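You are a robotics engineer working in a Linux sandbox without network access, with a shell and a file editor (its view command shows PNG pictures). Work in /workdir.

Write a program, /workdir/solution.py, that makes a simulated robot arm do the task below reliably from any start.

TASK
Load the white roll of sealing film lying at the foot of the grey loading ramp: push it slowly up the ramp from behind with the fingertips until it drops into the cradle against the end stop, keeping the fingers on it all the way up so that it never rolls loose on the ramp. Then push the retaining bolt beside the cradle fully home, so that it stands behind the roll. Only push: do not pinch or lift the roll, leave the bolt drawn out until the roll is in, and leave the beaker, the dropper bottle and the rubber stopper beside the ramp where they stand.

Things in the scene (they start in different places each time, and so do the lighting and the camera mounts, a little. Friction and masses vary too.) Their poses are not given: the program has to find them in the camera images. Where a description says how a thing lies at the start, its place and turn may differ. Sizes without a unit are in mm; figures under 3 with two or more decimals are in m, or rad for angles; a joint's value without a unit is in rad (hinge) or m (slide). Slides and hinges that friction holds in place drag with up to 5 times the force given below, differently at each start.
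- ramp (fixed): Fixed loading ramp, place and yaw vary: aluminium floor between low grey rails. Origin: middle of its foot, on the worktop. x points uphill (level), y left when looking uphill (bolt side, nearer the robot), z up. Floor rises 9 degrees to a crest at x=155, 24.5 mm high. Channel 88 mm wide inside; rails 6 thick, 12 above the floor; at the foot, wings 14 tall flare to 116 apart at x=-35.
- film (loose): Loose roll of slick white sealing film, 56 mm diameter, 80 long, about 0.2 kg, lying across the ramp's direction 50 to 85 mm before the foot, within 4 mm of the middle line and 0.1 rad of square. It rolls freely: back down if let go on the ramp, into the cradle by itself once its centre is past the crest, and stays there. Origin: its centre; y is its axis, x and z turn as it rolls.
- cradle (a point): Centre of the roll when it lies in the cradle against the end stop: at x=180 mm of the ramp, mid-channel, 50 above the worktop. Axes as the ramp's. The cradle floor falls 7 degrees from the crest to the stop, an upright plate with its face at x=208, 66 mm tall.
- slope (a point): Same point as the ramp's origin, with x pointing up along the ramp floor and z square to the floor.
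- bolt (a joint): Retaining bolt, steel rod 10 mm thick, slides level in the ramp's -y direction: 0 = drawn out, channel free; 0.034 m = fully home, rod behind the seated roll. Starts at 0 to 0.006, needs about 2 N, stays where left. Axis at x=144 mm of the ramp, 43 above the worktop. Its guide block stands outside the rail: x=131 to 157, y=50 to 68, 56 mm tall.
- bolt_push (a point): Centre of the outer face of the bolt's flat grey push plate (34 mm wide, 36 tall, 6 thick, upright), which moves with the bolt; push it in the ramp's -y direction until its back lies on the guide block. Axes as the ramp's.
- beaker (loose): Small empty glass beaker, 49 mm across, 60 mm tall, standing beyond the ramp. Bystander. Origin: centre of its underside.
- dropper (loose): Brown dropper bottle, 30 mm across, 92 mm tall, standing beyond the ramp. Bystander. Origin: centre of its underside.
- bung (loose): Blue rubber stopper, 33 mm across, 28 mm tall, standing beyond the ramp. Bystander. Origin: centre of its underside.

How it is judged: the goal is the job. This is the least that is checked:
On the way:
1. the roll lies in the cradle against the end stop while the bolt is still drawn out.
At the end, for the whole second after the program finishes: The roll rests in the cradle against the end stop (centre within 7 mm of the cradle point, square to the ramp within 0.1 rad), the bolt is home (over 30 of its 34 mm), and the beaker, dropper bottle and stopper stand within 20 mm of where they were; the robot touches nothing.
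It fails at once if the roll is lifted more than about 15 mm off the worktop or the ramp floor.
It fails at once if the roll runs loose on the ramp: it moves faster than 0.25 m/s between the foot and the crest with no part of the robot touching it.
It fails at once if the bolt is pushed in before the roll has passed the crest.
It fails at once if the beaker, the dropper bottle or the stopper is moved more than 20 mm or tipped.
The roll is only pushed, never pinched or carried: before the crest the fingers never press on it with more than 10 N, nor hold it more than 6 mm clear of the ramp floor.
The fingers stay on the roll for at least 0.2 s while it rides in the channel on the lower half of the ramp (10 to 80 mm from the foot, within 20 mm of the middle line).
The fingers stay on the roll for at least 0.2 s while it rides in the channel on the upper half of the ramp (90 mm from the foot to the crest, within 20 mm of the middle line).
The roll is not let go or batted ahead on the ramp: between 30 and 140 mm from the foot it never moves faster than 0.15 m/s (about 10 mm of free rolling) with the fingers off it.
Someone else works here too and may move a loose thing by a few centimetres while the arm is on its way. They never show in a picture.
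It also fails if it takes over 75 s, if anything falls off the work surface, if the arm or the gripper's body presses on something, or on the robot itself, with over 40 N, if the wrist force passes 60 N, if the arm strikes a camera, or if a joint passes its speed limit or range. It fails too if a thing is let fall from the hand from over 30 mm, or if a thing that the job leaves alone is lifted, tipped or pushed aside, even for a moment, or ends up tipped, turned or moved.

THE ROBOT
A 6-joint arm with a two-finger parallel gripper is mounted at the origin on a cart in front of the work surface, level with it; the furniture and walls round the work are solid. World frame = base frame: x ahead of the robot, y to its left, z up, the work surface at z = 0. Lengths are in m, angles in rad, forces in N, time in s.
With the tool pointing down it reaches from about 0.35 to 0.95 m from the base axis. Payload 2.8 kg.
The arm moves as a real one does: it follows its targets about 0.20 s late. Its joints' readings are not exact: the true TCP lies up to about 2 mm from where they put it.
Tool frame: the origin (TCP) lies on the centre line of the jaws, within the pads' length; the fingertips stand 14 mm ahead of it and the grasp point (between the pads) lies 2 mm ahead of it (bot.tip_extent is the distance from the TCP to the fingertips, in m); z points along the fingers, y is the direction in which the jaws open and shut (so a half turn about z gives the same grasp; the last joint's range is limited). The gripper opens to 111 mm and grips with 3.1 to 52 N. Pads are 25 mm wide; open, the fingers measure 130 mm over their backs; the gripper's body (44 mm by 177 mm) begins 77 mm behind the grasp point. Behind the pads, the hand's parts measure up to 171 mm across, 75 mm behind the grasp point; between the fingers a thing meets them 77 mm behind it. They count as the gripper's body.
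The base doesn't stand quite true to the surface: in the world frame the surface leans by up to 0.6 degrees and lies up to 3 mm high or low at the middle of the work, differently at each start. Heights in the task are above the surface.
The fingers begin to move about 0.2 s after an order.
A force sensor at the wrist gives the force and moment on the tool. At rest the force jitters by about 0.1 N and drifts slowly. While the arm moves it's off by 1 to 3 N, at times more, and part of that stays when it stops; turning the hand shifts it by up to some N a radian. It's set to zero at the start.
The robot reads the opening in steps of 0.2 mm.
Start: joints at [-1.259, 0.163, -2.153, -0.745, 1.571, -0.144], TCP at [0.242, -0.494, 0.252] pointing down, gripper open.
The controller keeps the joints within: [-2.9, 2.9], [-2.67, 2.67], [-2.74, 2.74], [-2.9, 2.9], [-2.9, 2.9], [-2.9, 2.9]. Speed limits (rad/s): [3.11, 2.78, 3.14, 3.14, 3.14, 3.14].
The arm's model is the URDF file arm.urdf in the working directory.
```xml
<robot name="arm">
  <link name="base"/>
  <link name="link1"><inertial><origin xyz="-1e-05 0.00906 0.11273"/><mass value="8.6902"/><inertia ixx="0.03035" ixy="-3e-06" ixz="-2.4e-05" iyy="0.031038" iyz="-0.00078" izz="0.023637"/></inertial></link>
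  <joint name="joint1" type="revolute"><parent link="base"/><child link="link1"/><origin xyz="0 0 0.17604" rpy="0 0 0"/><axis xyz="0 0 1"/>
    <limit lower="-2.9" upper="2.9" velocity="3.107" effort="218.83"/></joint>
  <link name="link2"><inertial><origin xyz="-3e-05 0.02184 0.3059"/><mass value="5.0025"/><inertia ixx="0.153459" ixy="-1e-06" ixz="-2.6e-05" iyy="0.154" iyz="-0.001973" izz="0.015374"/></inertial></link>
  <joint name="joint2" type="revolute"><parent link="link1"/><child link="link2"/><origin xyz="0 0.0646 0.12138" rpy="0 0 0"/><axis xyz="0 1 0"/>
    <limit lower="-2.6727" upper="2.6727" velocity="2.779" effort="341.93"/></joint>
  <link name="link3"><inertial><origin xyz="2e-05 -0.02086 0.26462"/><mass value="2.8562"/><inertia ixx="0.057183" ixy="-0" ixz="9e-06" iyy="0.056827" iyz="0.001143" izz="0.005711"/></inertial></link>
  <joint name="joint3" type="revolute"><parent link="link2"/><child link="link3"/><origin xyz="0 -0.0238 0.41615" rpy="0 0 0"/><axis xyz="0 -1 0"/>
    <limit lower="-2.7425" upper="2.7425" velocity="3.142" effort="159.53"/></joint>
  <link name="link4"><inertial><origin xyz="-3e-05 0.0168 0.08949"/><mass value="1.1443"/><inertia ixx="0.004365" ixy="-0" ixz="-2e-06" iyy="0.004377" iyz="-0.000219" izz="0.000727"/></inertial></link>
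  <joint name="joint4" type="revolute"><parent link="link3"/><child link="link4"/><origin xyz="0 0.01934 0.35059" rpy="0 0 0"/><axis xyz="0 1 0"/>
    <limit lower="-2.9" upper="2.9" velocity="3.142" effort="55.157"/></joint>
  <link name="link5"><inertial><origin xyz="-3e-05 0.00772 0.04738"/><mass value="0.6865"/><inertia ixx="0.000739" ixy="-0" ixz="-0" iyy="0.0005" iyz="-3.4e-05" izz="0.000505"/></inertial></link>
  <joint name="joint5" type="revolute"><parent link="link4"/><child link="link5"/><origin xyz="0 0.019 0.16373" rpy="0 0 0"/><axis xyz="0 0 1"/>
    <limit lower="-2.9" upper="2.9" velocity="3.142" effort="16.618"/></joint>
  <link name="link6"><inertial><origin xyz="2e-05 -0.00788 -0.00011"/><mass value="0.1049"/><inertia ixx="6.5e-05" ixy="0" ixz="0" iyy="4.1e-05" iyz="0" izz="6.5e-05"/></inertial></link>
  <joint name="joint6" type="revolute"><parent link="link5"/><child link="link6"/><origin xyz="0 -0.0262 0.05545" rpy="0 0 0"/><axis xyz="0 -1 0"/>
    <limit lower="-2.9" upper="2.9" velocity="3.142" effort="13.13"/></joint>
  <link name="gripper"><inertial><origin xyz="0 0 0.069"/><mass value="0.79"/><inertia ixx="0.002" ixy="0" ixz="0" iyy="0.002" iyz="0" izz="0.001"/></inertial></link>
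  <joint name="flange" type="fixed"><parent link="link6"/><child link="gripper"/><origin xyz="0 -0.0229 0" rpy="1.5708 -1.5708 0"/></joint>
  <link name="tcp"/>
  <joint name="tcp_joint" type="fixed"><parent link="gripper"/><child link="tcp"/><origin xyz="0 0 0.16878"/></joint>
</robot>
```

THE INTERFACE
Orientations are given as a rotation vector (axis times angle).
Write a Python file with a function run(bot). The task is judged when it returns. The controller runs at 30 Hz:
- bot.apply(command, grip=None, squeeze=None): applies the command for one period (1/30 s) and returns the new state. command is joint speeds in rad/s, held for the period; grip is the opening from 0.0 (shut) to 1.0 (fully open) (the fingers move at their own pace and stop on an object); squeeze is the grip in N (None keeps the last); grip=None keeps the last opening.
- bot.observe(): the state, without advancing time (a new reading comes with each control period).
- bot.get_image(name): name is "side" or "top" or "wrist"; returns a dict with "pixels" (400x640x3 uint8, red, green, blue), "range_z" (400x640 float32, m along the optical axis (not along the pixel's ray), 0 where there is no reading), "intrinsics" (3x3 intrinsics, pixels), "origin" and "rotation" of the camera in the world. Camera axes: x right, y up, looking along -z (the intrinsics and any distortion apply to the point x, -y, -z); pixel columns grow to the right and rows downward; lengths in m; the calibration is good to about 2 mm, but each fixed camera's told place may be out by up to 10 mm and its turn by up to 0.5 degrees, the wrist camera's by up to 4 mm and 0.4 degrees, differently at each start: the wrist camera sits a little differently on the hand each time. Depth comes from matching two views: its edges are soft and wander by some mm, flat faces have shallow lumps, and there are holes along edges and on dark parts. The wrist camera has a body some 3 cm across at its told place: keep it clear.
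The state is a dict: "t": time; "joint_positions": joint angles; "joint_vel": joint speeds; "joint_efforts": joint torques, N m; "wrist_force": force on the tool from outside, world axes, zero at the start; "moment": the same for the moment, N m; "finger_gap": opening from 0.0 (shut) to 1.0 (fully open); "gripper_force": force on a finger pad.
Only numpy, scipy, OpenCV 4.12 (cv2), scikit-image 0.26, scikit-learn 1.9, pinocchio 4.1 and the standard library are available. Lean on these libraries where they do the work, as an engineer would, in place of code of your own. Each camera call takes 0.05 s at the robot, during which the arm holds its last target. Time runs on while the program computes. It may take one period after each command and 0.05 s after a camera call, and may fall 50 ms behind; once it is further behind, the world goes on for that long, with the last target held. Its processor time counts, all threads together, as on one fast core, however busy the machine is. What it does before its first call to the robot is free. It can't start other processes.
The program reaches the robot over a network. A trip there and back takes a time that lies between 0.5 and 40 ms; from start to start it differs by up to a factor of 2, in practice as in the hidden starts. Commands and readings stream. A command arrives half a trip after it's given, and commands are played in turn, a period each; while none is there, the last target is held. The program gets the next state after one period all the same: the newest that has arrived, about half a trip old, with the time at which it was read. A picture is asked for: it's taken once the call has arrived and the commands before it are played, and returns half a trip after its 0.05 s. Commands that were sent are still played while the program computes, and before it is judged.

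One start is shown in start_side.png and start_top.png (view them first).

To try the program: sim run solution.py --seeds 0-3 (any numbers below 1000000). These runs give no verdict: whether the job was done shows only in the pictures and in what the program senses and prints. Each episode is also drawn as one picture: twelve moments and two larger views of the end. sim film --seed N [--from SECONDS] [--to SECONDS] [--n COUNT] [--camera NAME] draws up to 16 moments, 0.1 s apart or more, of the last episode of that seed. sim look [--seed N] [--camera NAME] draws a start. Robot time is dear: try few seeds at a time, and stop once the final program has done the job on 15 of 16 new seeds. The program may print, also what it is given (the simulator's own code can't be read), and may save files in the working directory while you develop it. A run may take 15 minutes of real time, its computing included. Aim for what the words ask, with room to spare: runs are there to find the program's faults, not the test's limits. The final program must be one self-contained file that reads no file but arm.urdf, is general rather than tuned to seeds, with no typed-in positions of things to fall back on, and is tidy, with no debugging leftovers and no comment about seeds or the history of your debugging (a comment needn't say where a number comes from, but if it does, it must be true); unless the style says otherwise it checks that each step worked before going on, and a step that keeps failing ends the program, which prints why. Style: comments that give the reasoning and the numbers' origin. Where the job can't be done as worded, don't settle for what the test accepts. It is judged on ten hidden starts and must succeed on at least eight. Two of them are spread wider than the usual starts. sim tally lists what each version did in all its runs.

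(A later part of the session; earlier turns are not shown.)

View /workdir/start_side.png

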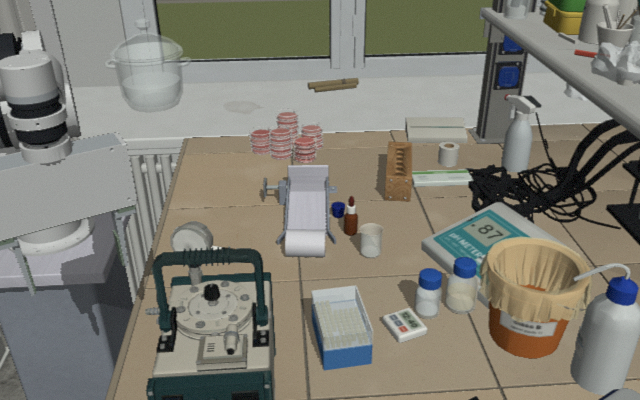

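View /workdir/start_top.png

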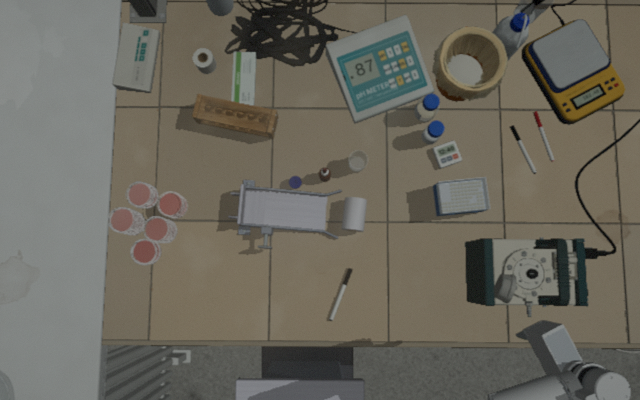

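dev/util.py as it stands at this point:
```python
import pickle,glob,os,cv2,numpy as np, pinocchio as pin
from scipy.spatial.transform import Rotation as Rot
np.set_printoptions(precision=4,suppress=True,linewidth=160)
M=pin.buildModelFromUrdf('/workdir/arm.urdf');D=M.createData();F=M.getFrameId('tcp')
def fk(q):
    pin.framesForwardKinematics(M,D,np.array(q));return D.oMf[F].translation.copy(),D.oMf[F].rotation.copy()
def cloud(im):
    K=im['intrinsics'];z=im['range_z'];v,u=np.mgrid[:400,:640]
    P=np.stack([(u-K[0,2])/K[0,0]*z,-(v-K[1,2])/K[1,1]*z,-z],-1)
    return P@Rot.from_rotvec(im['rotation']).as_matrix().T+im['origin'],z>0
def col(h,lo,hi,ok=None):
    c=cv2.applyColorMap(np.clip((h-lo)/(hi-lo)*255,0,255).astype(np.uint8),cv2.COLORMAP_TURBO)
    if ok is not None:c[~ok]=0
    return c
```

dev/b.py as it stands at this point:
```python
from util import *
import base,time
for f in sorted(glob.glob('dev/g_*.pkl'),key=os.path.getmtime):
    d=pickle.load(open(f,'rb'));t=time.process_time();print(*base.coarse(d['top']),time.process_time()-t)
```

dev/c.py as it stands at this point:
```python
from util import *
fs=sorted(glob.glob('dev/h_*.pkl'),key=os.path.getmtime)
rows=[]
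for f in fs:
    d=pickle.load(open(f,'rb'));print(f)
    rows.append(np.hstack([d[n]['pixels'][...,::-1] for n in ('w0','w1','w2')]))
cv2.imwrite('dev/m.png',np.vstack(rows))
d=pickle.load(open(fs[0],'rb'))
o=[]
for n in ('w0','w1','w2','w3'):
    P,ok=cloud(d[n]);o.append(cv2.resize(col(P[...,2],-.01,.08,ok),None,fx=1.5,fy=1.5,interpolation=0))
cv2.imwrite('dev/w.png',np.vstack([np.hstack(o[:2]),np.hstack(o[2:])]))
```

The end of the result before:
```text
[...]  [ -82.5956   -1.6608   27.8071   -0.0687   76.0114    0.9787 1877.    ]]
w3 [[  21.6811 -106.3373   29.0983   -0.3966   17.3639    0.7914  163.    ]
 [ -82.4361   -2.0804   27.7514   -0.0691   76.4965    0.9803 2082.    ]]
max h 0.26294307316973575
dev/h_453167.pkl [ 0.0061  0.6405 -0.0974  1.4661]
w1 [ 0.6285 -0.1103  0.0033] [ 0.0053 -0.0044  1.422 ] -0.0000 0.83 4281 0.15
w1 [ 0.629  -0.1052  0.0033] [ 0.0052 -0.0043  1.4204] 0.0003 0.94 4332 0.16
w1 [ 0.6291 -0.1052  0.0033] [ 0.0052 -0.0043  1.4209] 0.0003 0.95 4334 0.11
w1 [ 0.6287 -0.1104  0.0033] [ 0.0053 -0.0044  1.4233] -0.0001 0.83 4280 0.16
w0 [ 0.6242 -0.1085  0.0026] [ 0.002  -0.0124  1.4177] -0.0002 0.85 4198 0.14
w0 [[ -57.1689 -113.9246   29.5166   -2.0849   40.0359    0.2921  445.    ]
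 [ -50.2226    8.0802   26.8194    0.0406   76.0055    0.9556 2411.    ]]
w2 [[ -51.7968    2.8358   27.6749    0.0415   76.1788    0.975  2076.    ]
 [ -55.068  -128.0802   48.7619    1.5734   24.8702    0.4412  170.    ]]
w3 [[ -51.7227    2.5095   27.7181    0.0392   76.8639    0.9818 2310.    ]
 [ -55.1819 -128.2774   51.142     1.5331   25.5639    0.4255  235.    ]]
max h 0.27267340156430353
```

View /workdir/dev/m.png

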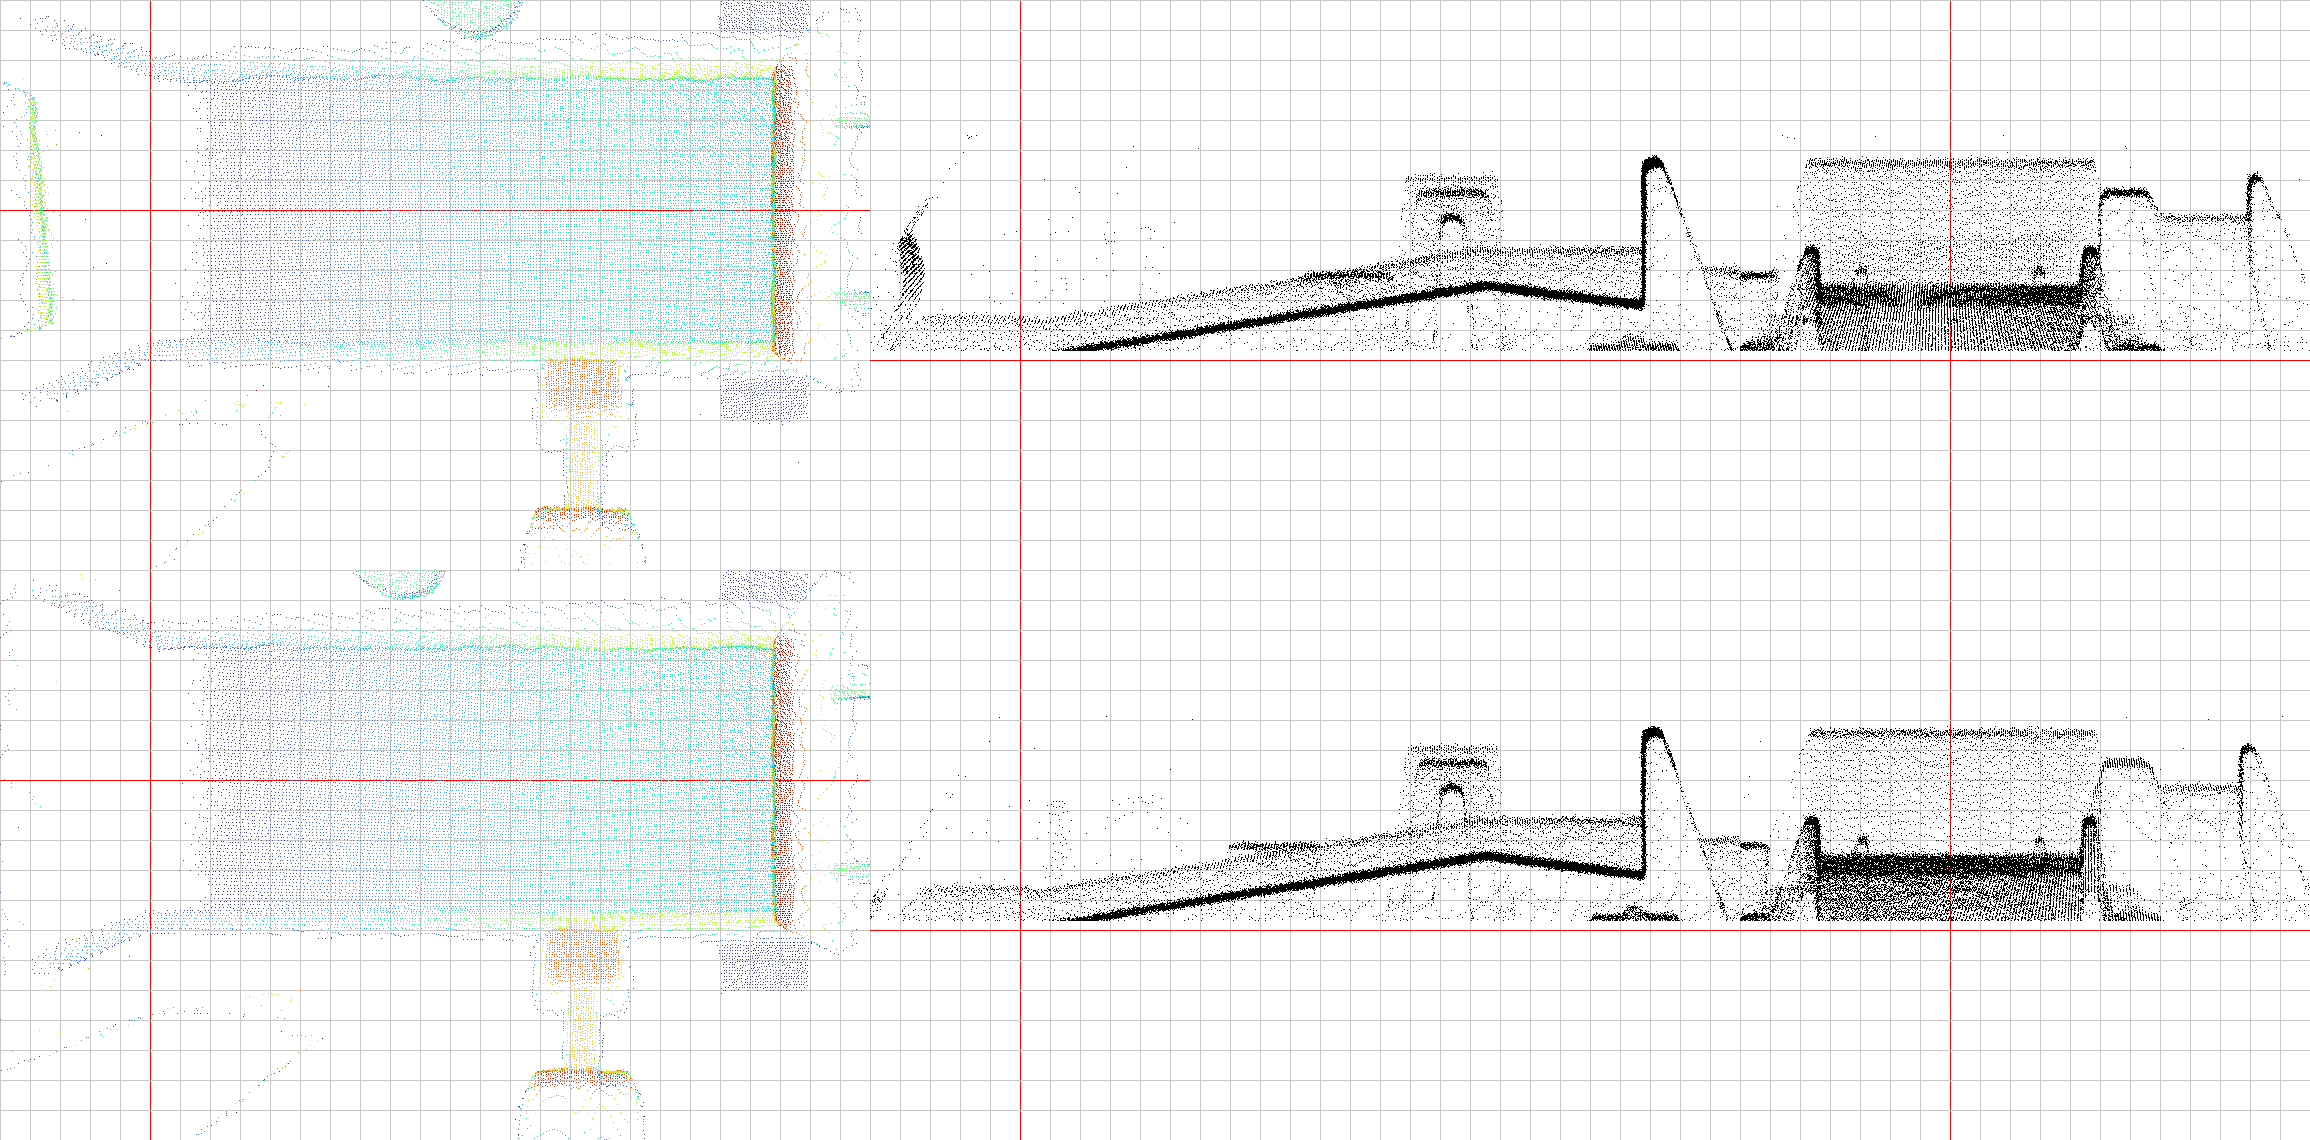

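```bash
cd /workdir; cat > solution.py <<'E'
"""Push a roll of film up a loading ramp into its cradle, then push the retaining bolt home.

The top camera finds the ramp roughly and the wrist camera pins it down; all else is measured
and planned in the ramp's frame (x uphill, y to the bolt side, z up from the worktop).
The hand points straight down throughout and pushes with the fingers' narrow front edges, which
are flat and upright. The wrist camera is on that side, so it sees what is being pushed.
Lengths are in m, angles in rad, forces in N.
"""
from collections import deque, namedtuple

import cv2
import numpy as np
import pinocchio as pin
from scipy.optimize import least_squares
from scipy.spatial.transform import Rotation
from sklearn.cluster import DBSCAN

# Sizes from the task description.
PERIOD = 1 / 30
FULL_GAP = 0.111
FINGER_HALF_WIDTH = 0.0125
FINGER_THICKNESS = 0.0095       # (130 over the backs - 111 between the pads) / 2
BODY_ABOVE_TIPS = 0.087         # the hand's wide parts: 75 behind the grasp point + 12 to the tips
BODY_HALF_SIZE = (0.022, 0.0885)
ROLL_RADIUS, ROLL_LENGTH = 0.028, 0.080
CREST_X, CREST_Z, STOP_X, CRADLE_X = 0.155, 0.0245, 0.208, 0.180
CHANNEL_Y, RAIL_Y = 0.044, 0.050
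WING_X = -0.035
BOLT_X, BLOCK_Y = 0.144, 0.068
PLATE_THICKNESS = 0.006
PLATE_HOME_Y = BLOCK_Y + PLATE_THICKNESS    # the plate's outer face when its back is on the block

# Heights of the fingertips.
TRANSIT_Z = 0.35    # the tallest thing on the way, a pump, stands 0.275 in the top camera's depth
SURVEY_Z = 0.13     # from here one wrist picture holds the whole ramp
HOVER_Z = 0.10      # above the roll in its cradle (78) and the dropper bottle (92)
PUSH_Z = 0.019      # 9 below the roll's axis; keeps the hand's body 14 above the dropper bottle
BOLT_Z = 0.031      # the plate spans 25 to 61, so the fingers bear on both sides of the rod (43)

PUSH_GAP = 0.040    # two contacts 50 apart hold the roll square, and clear each rail by 14
PUSH_SPEED = 0.025
ROLL_FORCE = 6.0    # the climb takes about 0.3 N; the sensor errs by up to 3 N; 10 N is forbidden
BUMP_FORCE = 10.0   # in free moves, well above the sensor's error
TRIES = 3

Roll = namedtuple("Roll", "x y yaw")


class Failure(Exception):
    """A step that could not be made to work; the message says why."""


# ---------------------------------------------------------------- geometry

def planar(x, y, z, yaw):
    return pin.SE3(pin.rpy.rpyToMatrix(0.0, 0.0, yaw), np.array([x, y, z], float))


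def heading(frame):
    return np.arctan2(frame.rotation[1, 0], frame.rotation[0, 0])


def into(frame, points):
    """The points' coordinates in the given frame."""
    return (points - frame.translation) @ frame.rotation


def crop(points, x=(-np.inf, np.inf), y=(-np.inf, np.inf), z=(-np.inf, np.inf)):
    low, high = np.transpose([x, y, z])
    return points[np.all((points > low) & (points < high), axis=1)]


def thin(points, count):
    return points[::len(points) // count + 1]


def floor_height(x):
    """Worktop, 9 degrees up to the crest, 7 degrees down to the stop."""
    return np.interp(x, [0, CREST_X, STOP_X], [0, CREST_Z, 0.018])


def ramp_parts(x, y, stop_depth):
    """The ramp as upright prisms: for each, its bounds (value, low, high) and its top's height."""
    side = np.abs(y)
    rail_top = floor_height(np.minimum(x, CREST_X)) + 0.012     # level beyond the crest
    flare = 0.4 * x                                             # wings: 14 outward over 35
    return [
        ([(x, 0, STOP_X), (y, -RAIL_Y, RAIL_Y)], floor_height(x)),
        ([(x, 0, STOP_X), (side, CHANNEL_Y, RAIL_Y)], rail_top),
        ([(x, WING_X, 0), (side + flare, CHANNEL_Y, RAIL_Y)], 0.014),
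        ([(x, STOP_X, STOP_X + stop_depth), (y, -RAIL_Y, RAIL_Y)], 0.066),
        ([(x, 0.131, 0.157), (y, RAIL_Y, BLOCK_Y)], 0.056),
    ]


def ramp_height(x, y):
    """The ramp seen from straight above (the stop looks about 6 thick)."""
    return np.max([top * np.all([(v > low) & (v <= high) for v, low, high in bounds], axis=0)
                   for bounds, top in ramp_parts(x, y, 0.006)], axis=0)


def ramp_distance(points):
    """Signed distance to the ramp. The stop is made deep so that only its face can be matched."""
    x, y, z = points.T
    distances = []
    for bounds, top in ramp_parts(x, y, 0.1):
        out = np.array([np.maximum(low - v, v - high) for v, low, high in bounds] + [z - top])
        distances.append(np.linalg.norm(np.maximum(out, 0), axis=0) + np.minimum(out.max(0), 0))
    return np.min(distances, axis=0)


# ---------------------------------------------------------------- seeing

def point_cloud(image):
    """World points of all pixels that have a depth."""
    rows, cols = np.nonzero(image["range_z"])
    depth, k = image["range_z"][rows, cols], image["intrinsics"]
    rays = np.c_[(cols - k[0, 2]) / k[0, 0], (k[1, 2] - rows) / k[1, 1], -np.ones(len(rows))]
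    turn = Rotation.from_rotvec(image["rotation"]).as_matrix()
    return (rays * depth[:, None]) @ turn.T + image["origin"]


def lay_on_worktop(frame, points, noise):
    """The frame, raised and tilted so that its z = 0 is the worktop in these points."""
    near = thin(crop(into(frame, points), z=(-0.025, 0.025)), 20000)
    if len(near) < 500:
        raise Failure("the worktop is not in the picture")
    basis = np.c_[near[:, :2], np.ones(len(near))]
    error = near[:, 2] - np.median(near[:, 2])
    for band in (3 * noise, 2 * noise, noise, noise):   # ever narrower, to shed what lies on it
        flat = np.abs(error) < band
        plane = np.linalg.lstsq(basis[flat], near[flat, 2], rcond=None)[0]
        error = near[:, 2] - basis @ plane
    tilt = pin.rpy.rpyToMatrix(plane[1], -plane[0], 0.0)
    return frame * pin.SE3(tilt, np.array([0.0, 0.0, plane[2]]))


def search_ramp(points):
    """The ramp's frame to about 2 cm: slide its shape over a height map of the reachable bench."""
    cell, xs, ys = 0.004, (0.25, 1.0), (-0.55, 0.55)
    points = crop(points, xs, ys, (-0.03, np.inf))
    worktop = lay_on_worktop(pin.SE3.Identity(), points, 0.004)
    x, y, z = into(worktop, points).T
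    edges = [np.arange(*xs, cell), np.arange(*ys, cell)]
    # Blurring sum and count alike fills the depth's holes from their neighbours.
    total, count = (cv2.GaussianBlur(np.histogram2d(x, y, edges, weights=w)[0], (0, 0), 0.7)
                    for w in (np.minimum(z, 0.1), None))
    heights = np.float32(total / np.maximum(count, 1e-6))

    middle, half = 0.11, 38     # the template turns about mid-ramp; 38 cells hold its corners
    across, along = np.mgrid[-half:half + 1, -half:half + 1] * cell
    matches = []
    for yaw in np.radians(np.arange(24, 157, 4)):   # those that turn the bolt side to the robot
        u = across * np.cos(yaw) + along * np.sin(yaw) + middle
        v = along * np.cos(yaw) - across * np.sin(yaw)
        shape = cv2.GaussianBlur(np.float32(ramp_height(u, v)), (0, 0), 1)
        # The ramp and a strip of bare worktop round it, short of the roll and the bystanders.
        mask = np.float32((u > -0.015) & (u < 0.235) & (v > -0.062) & (v < 0.075))
        misfit = cv2.matchTemplate(heights, shape, cv2.TM_SQDIFF, mask=mask) / mask.sum()
        i, j = np.unravel_index(misfit.argmin(), misfit.shape)
        matches.append((misfit[i, j], edges[0][i + half], edges[1][j + half], yaw))
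    _, x, y, yaw = min(matches)
    return planar(x + cell / 2, y + cell / 2, 0, yaw) * planar(-middle, 0, 0, 0)


def fit_ramp(ramp, points):
    """Refine the ramp's frame on a close view; also gives the share of points that fit."""
    ramp = lay_on_worktop(ramp, points[np.linalg.norm(points - ramp.translation, axis=1) < 0.3],
                          0.002)
    # First wide enough for the top camera's error, then down to the wrist camera's noise.
    for reach, noise in ((0.025, 0.004), (0.006, 0.001)):
        near = thin(crop(into(ramp, points), (-0.04, 0.235), (-0.1, 0.1), (0.005, 0.07)), 6000)
        near = near[np.abs(ramp_distance(near)) < reach]
        if len(near) < 1000:
            return ramp, 0.0
        fit = least_squares(lambda v: ramp_distance(into(planar(v[0], v[1], 0, v[2]), near)),
                            np.zeros(3), loss="cauchy", f_scale=noise, x_scale=[1, 1, 10])
        ramp = ramp * planar(fit.x[0], fit.x[1], 0, fit.x[2])
    return ramp, np.mean(np.abs(fit.fun) < 0.0015)


def find_roll(points):
    """The roll among points in the ramp's frame, or None: fit a cylinder to each tall patch."""
    points = crop(points, (-0.19, STOP_X - 0.004), (-0.11, 0.11))
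    above = points[:, 2] - floor_height(points[:, 0])
    points = thin(points[(above > 0.042) & (above < 0.062)], 4000)  # the roll's top quarter
    if len(points) < 100:
        return None
    labels = DBSCAN(eps=0.004, min_samples=6).fit_predict(points)
    for label in np.argsort(-np.bincount(labels + 1)[1:]):
        patch = points[labels == label]
        if len(patch) < 100:
            break
        x, y, _ = patch.mean(axis=0)
        axis = np.linalg.svd(patch[:, :2] - [x, y], full_matrices=False)[2][0]

        def off_surface(v):
            local = into(planar(v[0], y, v[1], v[2]), patch)
            return np.hypot(local[:, 0], local[:, 2]) - ROLL_RADIUS

        fit = least_squares(off_surface,
                            [x, floor_height(x) + ROLL_RADIUS, np.arctan(-axis[0] / axis[1])],
                            loss="cauchy", f_scale=0.001, x_scale=[1, 1, 30])
        on = np.abs(fit.fun) < 0.0015
        if on.mean() < 0.7:
            continue
        frame = planar(fit.x[0], y, fit.x[1], fit.x[2])
        ends = np.percentile(into(frame, patch[on])[:, 1], [1, 99])
        # Soft depth edges shave about 2 off each end; nothing else here is as long and as round.
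        if abs(np.ptp(ends) + 0.004 - ROLL_LENGTH) < 0.010:
            x, y, _ = frame.act(np.array([0.0, ends.mean(), 0.0]))
            return Roll(x, y, fit.x[2])
    return None


def find_plate(points):
    """The y of the push plate's outer face, from its top edge (61 high, the block is 56)."""
    edge = crop(points, (BOLT_X - 0.015, BOLT_X + 0.015), (0.06, 0.12), (0.0585, 0.065))
    if len(edge) < 20:
        raise Failure("the bolt's push plate is not in the picture")
    return np.median(edge[:, 1]) + PLATE_THICKNESS / 2


def camera_offset(points):
    """The wrist camera's mounting error, from where it shows the open fingers (tool frame).

    The pads' faces must lie evenly about y = 0 and the front edges at half a finger's width.
    """
    pads = crop(points, (-0.02, 0.02), (-0.075, 0.075), (-0.028, 0.0))
    fingers = [pads[pads[:, 1] * side > 0.04] for side in (1, -1)]
    if min(map(len, fingers)) < 50:
        raise Failure("the wrist camera does not show both fingers")
    faces = [np.median(crop(finger, x=(-0.008, 0.006))[:, 1]) for finger in fingers]
    edges = [np.percentile(finger[:, 0], 95) for finger in fingers]
    return np.array([np.mean(edges) - FINGER_HALF_WIDTH, np.mean(faces), 0.0])


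# ---------------------------------------------------------------- moving

class Hand:
    """The downward-pointing hand. A pose is (x, y, z, yaw) of the point between the fingertips,
    in self.frame; at yaw 0 the fingers' front edges and the camera face that frame's +x."""

    def __init__(self, bot, model):
        self.bot, self.model, self.data = bot, model, model.createData()
        self.tcp = model.getFrameId("tcp")
        self.frame = pin.SE3.Identity()
        self.camera_offset = np.zeros(3)
        self.state = bot.observe()
        self.joints = np.array(self.state["joint_positions"])  # the targets sent so far
        self.forces = deque([self.state["wrist_force"]], maxlen=3)

    def tool(self, joints):
        pin.framesForwardKinematics(self.model, self.data, np.asarray(joints))
        return self.data.oMf[self.tcp].copy()

    def pose(self, joints=None):
        """The pose last commanded, or that at the given joint angles."""
        tool = self.frame.actInv(self.tool(self.joints if joints is None else joints))
        return np.r_[tool.act(np.array([0.0, 0.0, self.bot.tip_extent])), heading(tool)]

    def actual_pose(self):
        return self.pose(self.state["joint_positions"])

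    def force(self):
        """Wrist force in self.frame, averaged over 0.1 s."""
        return np.mean(self.forces, axis=0) @ self.frame.rotation

    def solve(self, pose):
        """Joint angles for a pose near the present one, by Newton steps."""
        down = pin.SE3(np.diag([1.0, -1.0, -1.0]), np.array([0.0, 0.0, self.bot.tip_extent]))
        goal, joints = self.frame * planar(*pose) * down, self.joints
        for _ in range(10):
            error = pin.log6(self.tool(joints).actInv(goal)).vector
            if np.abs(error).max() < 1e-6:
                if np.all(np.abs(joints) < self.model.upperPositionLimit - 0.03):
                    return joints
                break
            jacobian = pin.computeFrameJacobian(self.model, self.data, joints, self.tcp)
            joints = joints + np.linalg.solve(jacobian, error)
        raise Failure(f"the arm cannot reach {np.round(goal.translation, 3)}")

    def step(self, joints, gap=None):
        # Half of the slowest joint's limit; whatever is cut off is made up in the next periods.
        speeds = (joints - self.joints) / PERIOD
        speeds = speeds / max(1.0, np.abs(speeds).max() / 1.4)
        self.state = self.bot.apply(speeds, grip=None if gap is None else gap / FULL_GAP)
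        self.joints = self.joints + speeds * PERIOD
        self.forces.append(self.state["wrist_force"])

    def settle(self, seconds=0.5):
        """Hold still; the default covers the arm's 0.2 s lag twice over."""
        for _ in range(round(seconds / PERIOD)):
            self.step(self.joints)

    def order_gap(self, gap):
        """Start the fingers moving; they go on while the arm does."""
        self.step(self.joints, gap)

    def await_gap(self, gap):
        for _ in range(round(3 / PERIOD)):
            if abs(self.state["finger_gap"] * FULL_GAP - gap) < 0.003:
                return
            self.step(self.joints, gap)
        raise Failure("the fingers do not reach their opening")

    def move(self, *poses, speed, force_limit):
        """Go through the poses in straight lines. Stops short and returns False if the wrist
        force changes by more than force_limit, which leaves the sensor's offset out of it."""
        path = np.array([self.pose(), *poses])
        legs = np.diff(path, axis=0) * [1, 1, 1, speed / 0.9]      # turn at up to 0.9 rad/s
        times = np.r_[0, np.cumsum(np.linalg.norm(legs, axis=1) / speed + 1e-9)]
        # Steady speed, smoothed by a bell 0.4 s long that eases start, corners and stop.
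        bell = np.hanning(14)[1:-1]
        clock = np.arange(1 - len(bell), times[-1] / PERIOD + len(bell) + 1) * PERIOD
        track = [np.convolve(np.interp(clock, times, axis), bell / bell.sum(), "valid")
                 for axis in path.T]
        unloaded = self.force()
        for pose in np.transpose(track):
            self.step(self.solve(pose))
            if np.linalg.norm(self.force() - unloaded) > force_limit:
                # The target is ahead of the arm: call it back, or the force would go on rising.
                self.step(np.array(self.state["joint_positions"]))
                return False
        return True

    def travel(self, *poses, speed=0.15):
        """A move on which nothing should be touched."""
        if not self.move(*poses, speed=speed, force_limit=BUMP_FORCE):
            raise Failure(f"the hand met something at {np.round(self.actual_pose()[:3], 3)}")

    def rise(self, z=HOVER_Z):
        x, y, now, yaw = self.pose()
        self.travel((x, y, max(z, now), yaw))

    def look(self):
        """The wrist camera's points in self.frame, once the arm has come to rest."""
        self.settle()
        points = point_cloud(self.bot.get_image("wrist"))
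        tool = self.tool(self.state["joint_positions"])
        return into(self.frame, points - tool.rotation @ self.camera_offset)

    def calibrate_camera(self):
        self.await_gap(FULL_GAP)
        points = self.look()
        self.camera_offset += camera_offset(
            into(self.frame.actInv(self.tool(self.state["joint_positions"])), points))


# ---------------------------------------------------------------- the job

def survey(hand):
    """Bring the hand over the ramp and make the ramp's frame the hand's."""
    ramp = search_ramp(point_cloud(hand.bot.get_image("top")))
    x, y, _, yaw = hand.pose()
    over = ramp.act(np.array([0.07, 0.0, 0.0]))[:2]
    hand.travel((x, y, TRANSIT_Z, yaw), speed=0.2)
    hand.travel((*over, TRANSIT_Z, heading(ramp)), speed=0.3)
    hand.frame = ramp
    hand.travel((0.07, 0, SURVEY_Z, 0), speed=0.25)
    hand.calibrate_camera()
    for _ in range(TRIES):
        correction, share = fit_ramp(pin.SE3.Identity(), hand.look())
        hand.frame = hand.frame * correction
        if share > 0.85:    # a true fit leaves out only the blurred edges, some 5 % of the points
            print(f"ramp at {np.round(hand.frame.translation, 3)}, yaw {heading(hand.frame):.3f},"
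                  f" {share:.0%} of its points fit")
            return
        hand.travel((0.07, 0, SURVEY_Z, 0))
    raise Failure("what the wrist camera sees does not fit the ramp's shape")


def see_roll(hand):
    """The roll and the points it was found in."""
    for _ in range(TRIES):
        points = hand.look()
        roll = find_roll(points)
        if roll is not None:
            print(f"roll at x {roll.x * 1000:.0f}, y {roll.y * 1000:.0f} mm, yaw {roll.yaw:.2f}")
            return roll, points
    raise Failure("the wrist camera does not find the roll")


def behind(roll_x, y=0.0):
    """The pose in which the fingers just touch a roll centred at roll_x."""
    z = PUSH_Z + floor_height(min(roll_x, CREST_X))
    return roll_x - ROLL_RADIUS - FINGER_HALF_WIDTH, y, z, 0.0


def load_roll(hand):
    hand.order_gap(PUSH_GAP)
    hand.travel((-0.12, 0, HOVER_Z, 0))
    roll, points = see_roll(hand)
    x, y, z, _ = behind(roll.x - 0.012, roll.y)
    hand.travel((x, y, HOVER_Z, 0))
    hand.travel((x, y, z, 0), speed=0.08)
    roll, points = see_roll(hand)
    print(hand.move(behind(0), behind(0.02), speed=PUSH_SPEED, force_limit=ROLL_FORCE))
    see_roll(hand)
    print(hand.move(behind(CREST_X), behind(CRADLE_X - 0.008), speed=PUSH_SPEED, force_limit=ROLL_FORCE))
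    see_roll(hand)
    hand.travel(behind(CREST_X))
    hand.rise()
    hand.order_gap(0.0)
    roll, points = see_roll(hand)
    return points


def push_bolt(hand, points):
    plate = find_plate(points)
    print("plate", plate)
    def at(plate_y, z=BOLT_Z):
        return BOLT_X, plate_y + FINGER_HALF_WIDTH, z, -np.pi / 2
    hand.travel(at(plate + 0.012, HOVER_Z))
    hand.await_gap(0.0)
    hand.travel(at(plate + 0.012), speed=0.08)
    hand.settle()
    print(hand.move(at(PLATE_HOME_Y + 0.005), speed=0.015, force_limit=20))
    print(hand.move(at(PLATE_HOME_Y - 0.005), speed=0.003, force_limit=8), hand.actual_pose())
    hand.settle()
    hand.move(at(PLATE_HOME_Y + 0.02), speed=0.05, force_limit=np.inf)
    hand.rise()
    roll, points = see_roll(hand)
    print("plate", find_plate(points))


def run(bot):
    cv2.setNumThreads(1)
    hand = Hand(bot, pin.buildModelFromUrdf("arm.urdf"))
    try:
        survey(hand)
        print(hand.camera_offset)
        points = load_roll(hand)
        push_bolt(hand, points)
    except Failure as failure:
        print(f"Stopped: {failure}")
E
cat > dev/rec.py <<'E'

# ---- dev recorder
import pickle as _pk
_run = run
class _Rec:
    def __init__(s,b): s.b=b; s.tip_extent=b.tip_extent; s.log=[]; s.ims=[]; s.hand=None
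    def observe(s): return s.b.observe()
    def apply(s,c,grip=None,squeeze=None):
        st=s.b.apply(c,grip=grip,squeeze=squeeze); s.log.append((np.array(c),st)); return st
    def get_image(s,n):
        im=s.b.get_image(n); s.ims.append((n,len(s.log),im)); return im
_init=Hand.__init__
def _i(self,bot,*a):
    _init(self,bot,*a); bot.hand=self
Hand.__init__=_i
def run(bot):
    r=_Rec(bot)
    try: _run(r)
    finally:
        tag=int(abs(r.ims[0][2]['origin'][0])*1e6); print('tag',tag,'t',r.log[-1][1]['t'])
        _pk.dump(dict(log=r.log,ims=r.ims,frame=r.hand.frame.homogeneous,off=r.hand.camera_offset),open('dev/r_%d.pkl'%tag,'wb'))
E
cat > dev/e2.py <<'E'
from util import *
import sys;sys.path.insert(0,'/workdir')
import solution as S
rng=np.random.default_rng(0)
for f in sorted(glob.glob('dev/g_*.pkl'),key=os.path.getmtime)[:12]:
    d=pickle.load(open(f,'rb'));T=S.search_ramp(S.point_cloud(d['top']))
    p,R=fk(d['s']['joint_positions'])
    print(T.translation,S.heading(T),S.camera_offset((S.point_cloud(d['wrist'])-p)@R)*1000)
for f in sorted(glob.glob('dev/h_*.pkl'),key=os.path.getmtime):
    d=pickle.load(open(f,'rb'));b=d['b'];print(f,b)
    for n in('w1','w0'):
      P=S.point_cloud(d[n]);p,R=fk(d[n]['s']['joint_positions']);o=S.camera_offset((P-p)@R);P=P-R@o;print(o*1000)
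      for k in range(6 if n=='w1' else 1):
        e=rng.uniform(-1,1,3)*[.02,.02,.06]*(k>0)
        T,fr=S.fit_ramp(S.planar(b[1]+e[0],b[2]+e[1],0,b[3]+e[2]),P)
        print(n,T.translation,pin.rpy.matrixToRpy(T.rotation),'%.2f'%fr)
      if n=='w1':print(S.find_plate(S.into(T,P)))
E
OMP_NUM_THREADS=1 python3 dev/e2.py
```

```text
[ 0.5871 -0.0923  0.    ] 1.7453292519943295 [-1.7132 -2.1091  0.    ]
[ 0.6405 -0.0974  0.    ] 1.4660765716752369 [-2.604   2.0513  0.    ]
[ 0.6525 -0.1654  0.    ] 1.4660765716752369 [-3.1864  1.2531  0.    ]
[ 0.5558 -0.0699  0.    ] 1.605702911834783 [-0.3969  0.9744  0.    ]
[ 0.5965 -0.0814  0.    ] 1.4660765716752369 [2.0814 1.8329 0.    ]
[0.6045 0.0146 0.    ] 1.4660765716752369 [0.348  0.8293 0.    ]
[ 0.5925 -0.0574  0.    ] 1.4660765716752369 [-0.9213 -0.267   0.    ]
[ 0.5958 -0.0579  0.    ] 1.605702911834783 [-0.6044  1.9113  0.    ]
[ 0.5475 -0.0734  0.    ] 1.6755160819145565 [-1.7538 -0.61    0.    ]
[ 0.6711 -0.1043  0.    ] 1.7453292519943295 [-0.6176  2.3463  0.    ]
[ 0.5565 -0.1014  0.    ] 1.4660765716752369 [-2.5443 -1.7409  0.    ]
[ 0.5449 -0.1363  0.    ] 1.3962634015954634 [-3.6106  1.8047  0.    ]
dev/h_435086.pkl [ 0.0055  0.6468 -0.1646  1.4137]
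[-3.2539  1.3025  0.    ]
w1 [ 0.6402 -0.1711 -0.001 ] [-0.0051 -0.0078  1.441 ] 0.95
w1 [ 0.6402 -0.1711 -0.001 ] [-0.0051 -0.0078  1.4413] 0.95
w1 [ 0.6402 -0.1711 -0.001 ] [-0.0052 -0.0079  1.4411] 0.94
w1 [ 0.6402 -0.1711 -0.001 ] [-0.0051 -0.0079  1.4414] 0.94
w1 [ 0.6404 -0.1711 -0.001 ] [-0.0051 -0.0079  1.4423] 0.94
w1 [ 0.6402 -0.1711 -0.001 ] [-0.0052 -0.0079  1.4412] 0.94
0.1042554600991213
[-3.2544  1.2111  0.    ]
w0 [ 0.6394 -0.1719 -0.0008] [-0.0016 -0.0053  1.4398] 0.95
dev/h_459026.pkl [ 0.005   0.5949 -0.0916  1.7802]
[-1.8844 -2.0306  0.    ]
w1 [ 0.5961 -0.1097  0.0019] [0.008  0.0006 1.7445] 0.95
w1 [ 0.5961 -0.1097  0.0019] [0.008  0.0007 1.7448] 0.95
w1 [ 0.5962 -0.1097  0.0019] [0.0079 0.0005 1.7451] 0.94
w1 [ 0.5963 -0.1097  0.002 ] [0.008  0.0006 1.7454] 0.94
w1 [ 0.5963 -0.1097  0.0019] [0.008  0.0006 1.7455] 0.94
w1 [ 0.5962 -0.1097  0.0019] [0.0079 0.0006 1.7449] 0.94
0.10205389958386663
[-1.8413 -1.9897  0.    ]
w0 [ 0.596  -0.1094  0.0016] [ 0.0093 -0.0031  1.7443] 0.95
dev/h_438565.pkl [ 0.0059  0.5578 -0.0698  1.6232]
[-0.3984  0.9932  0.    ]
w1 [ 0.5579 -0.0682 -0.0019] [-0.0087 -0.0009  1.6162] 0.93
w1 [ 0.5579 -0.0682 -0.0019] [-0.0086 -0.0008  1.6156] 0.94
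w1 [ 0.5579 -0.0682 -0.0019] [-0.0088 -0.0007  1.6163] 0.93
w1 [ 0.5578 -0.0682 -0.0019] [-0.0088 -0.0008  1.6153] 0.93
w1 [ 0.5579 -0.0682 -0.0019] [-0.0088 -0.0008  1.6162] 0.93
w1 [ 0.5578 -0.0682 -0.0019] [-0.0086 -0.001   1.6156] 0.93
0.10722768965239875
[-0.4174  0.9651  0.    ]
w0 [ 0.5577 -0.0674 -0.0023] [-0.0088 -0.0066  1.6131] 0.94
dev/h_453167.pkl [ 0.0061  0.6405 -0.0974  1.4661]
[-2.5858  2.0607  0.    ]
w1 [ 0.6273 -0.1025  0.0034] [ 0.0052 -0.0041  1.4203] 0.93
w1 [ 0.6274 -0.1025  0.0033] [ 0.0052 -0.0042  1.4209] 0.93
w1 [ 0.6274 -0.1025  0.0033] [ 0.0052 -0.0043  1.4211] 0.94
w1 [ 0.6272 -0.1025  0.0033] [ 0.0052 -0.0041  1.42  ] 0.94
w1 [ 0.6273 -0.1025  0.0033] [ 0.0052 -0.0042  1.4211] 0.93
w1 [ 0.6274 -0.1026  0.0034] [ 0.0052 -0.0042  1.4213] 0.94
0.10644832682297492
[-2.6341  2.0358  0.    ]
w0 [ 0.6279 -0.1015  0.0027] [ 0.002  -0.0124  1.4185] 0.95
```

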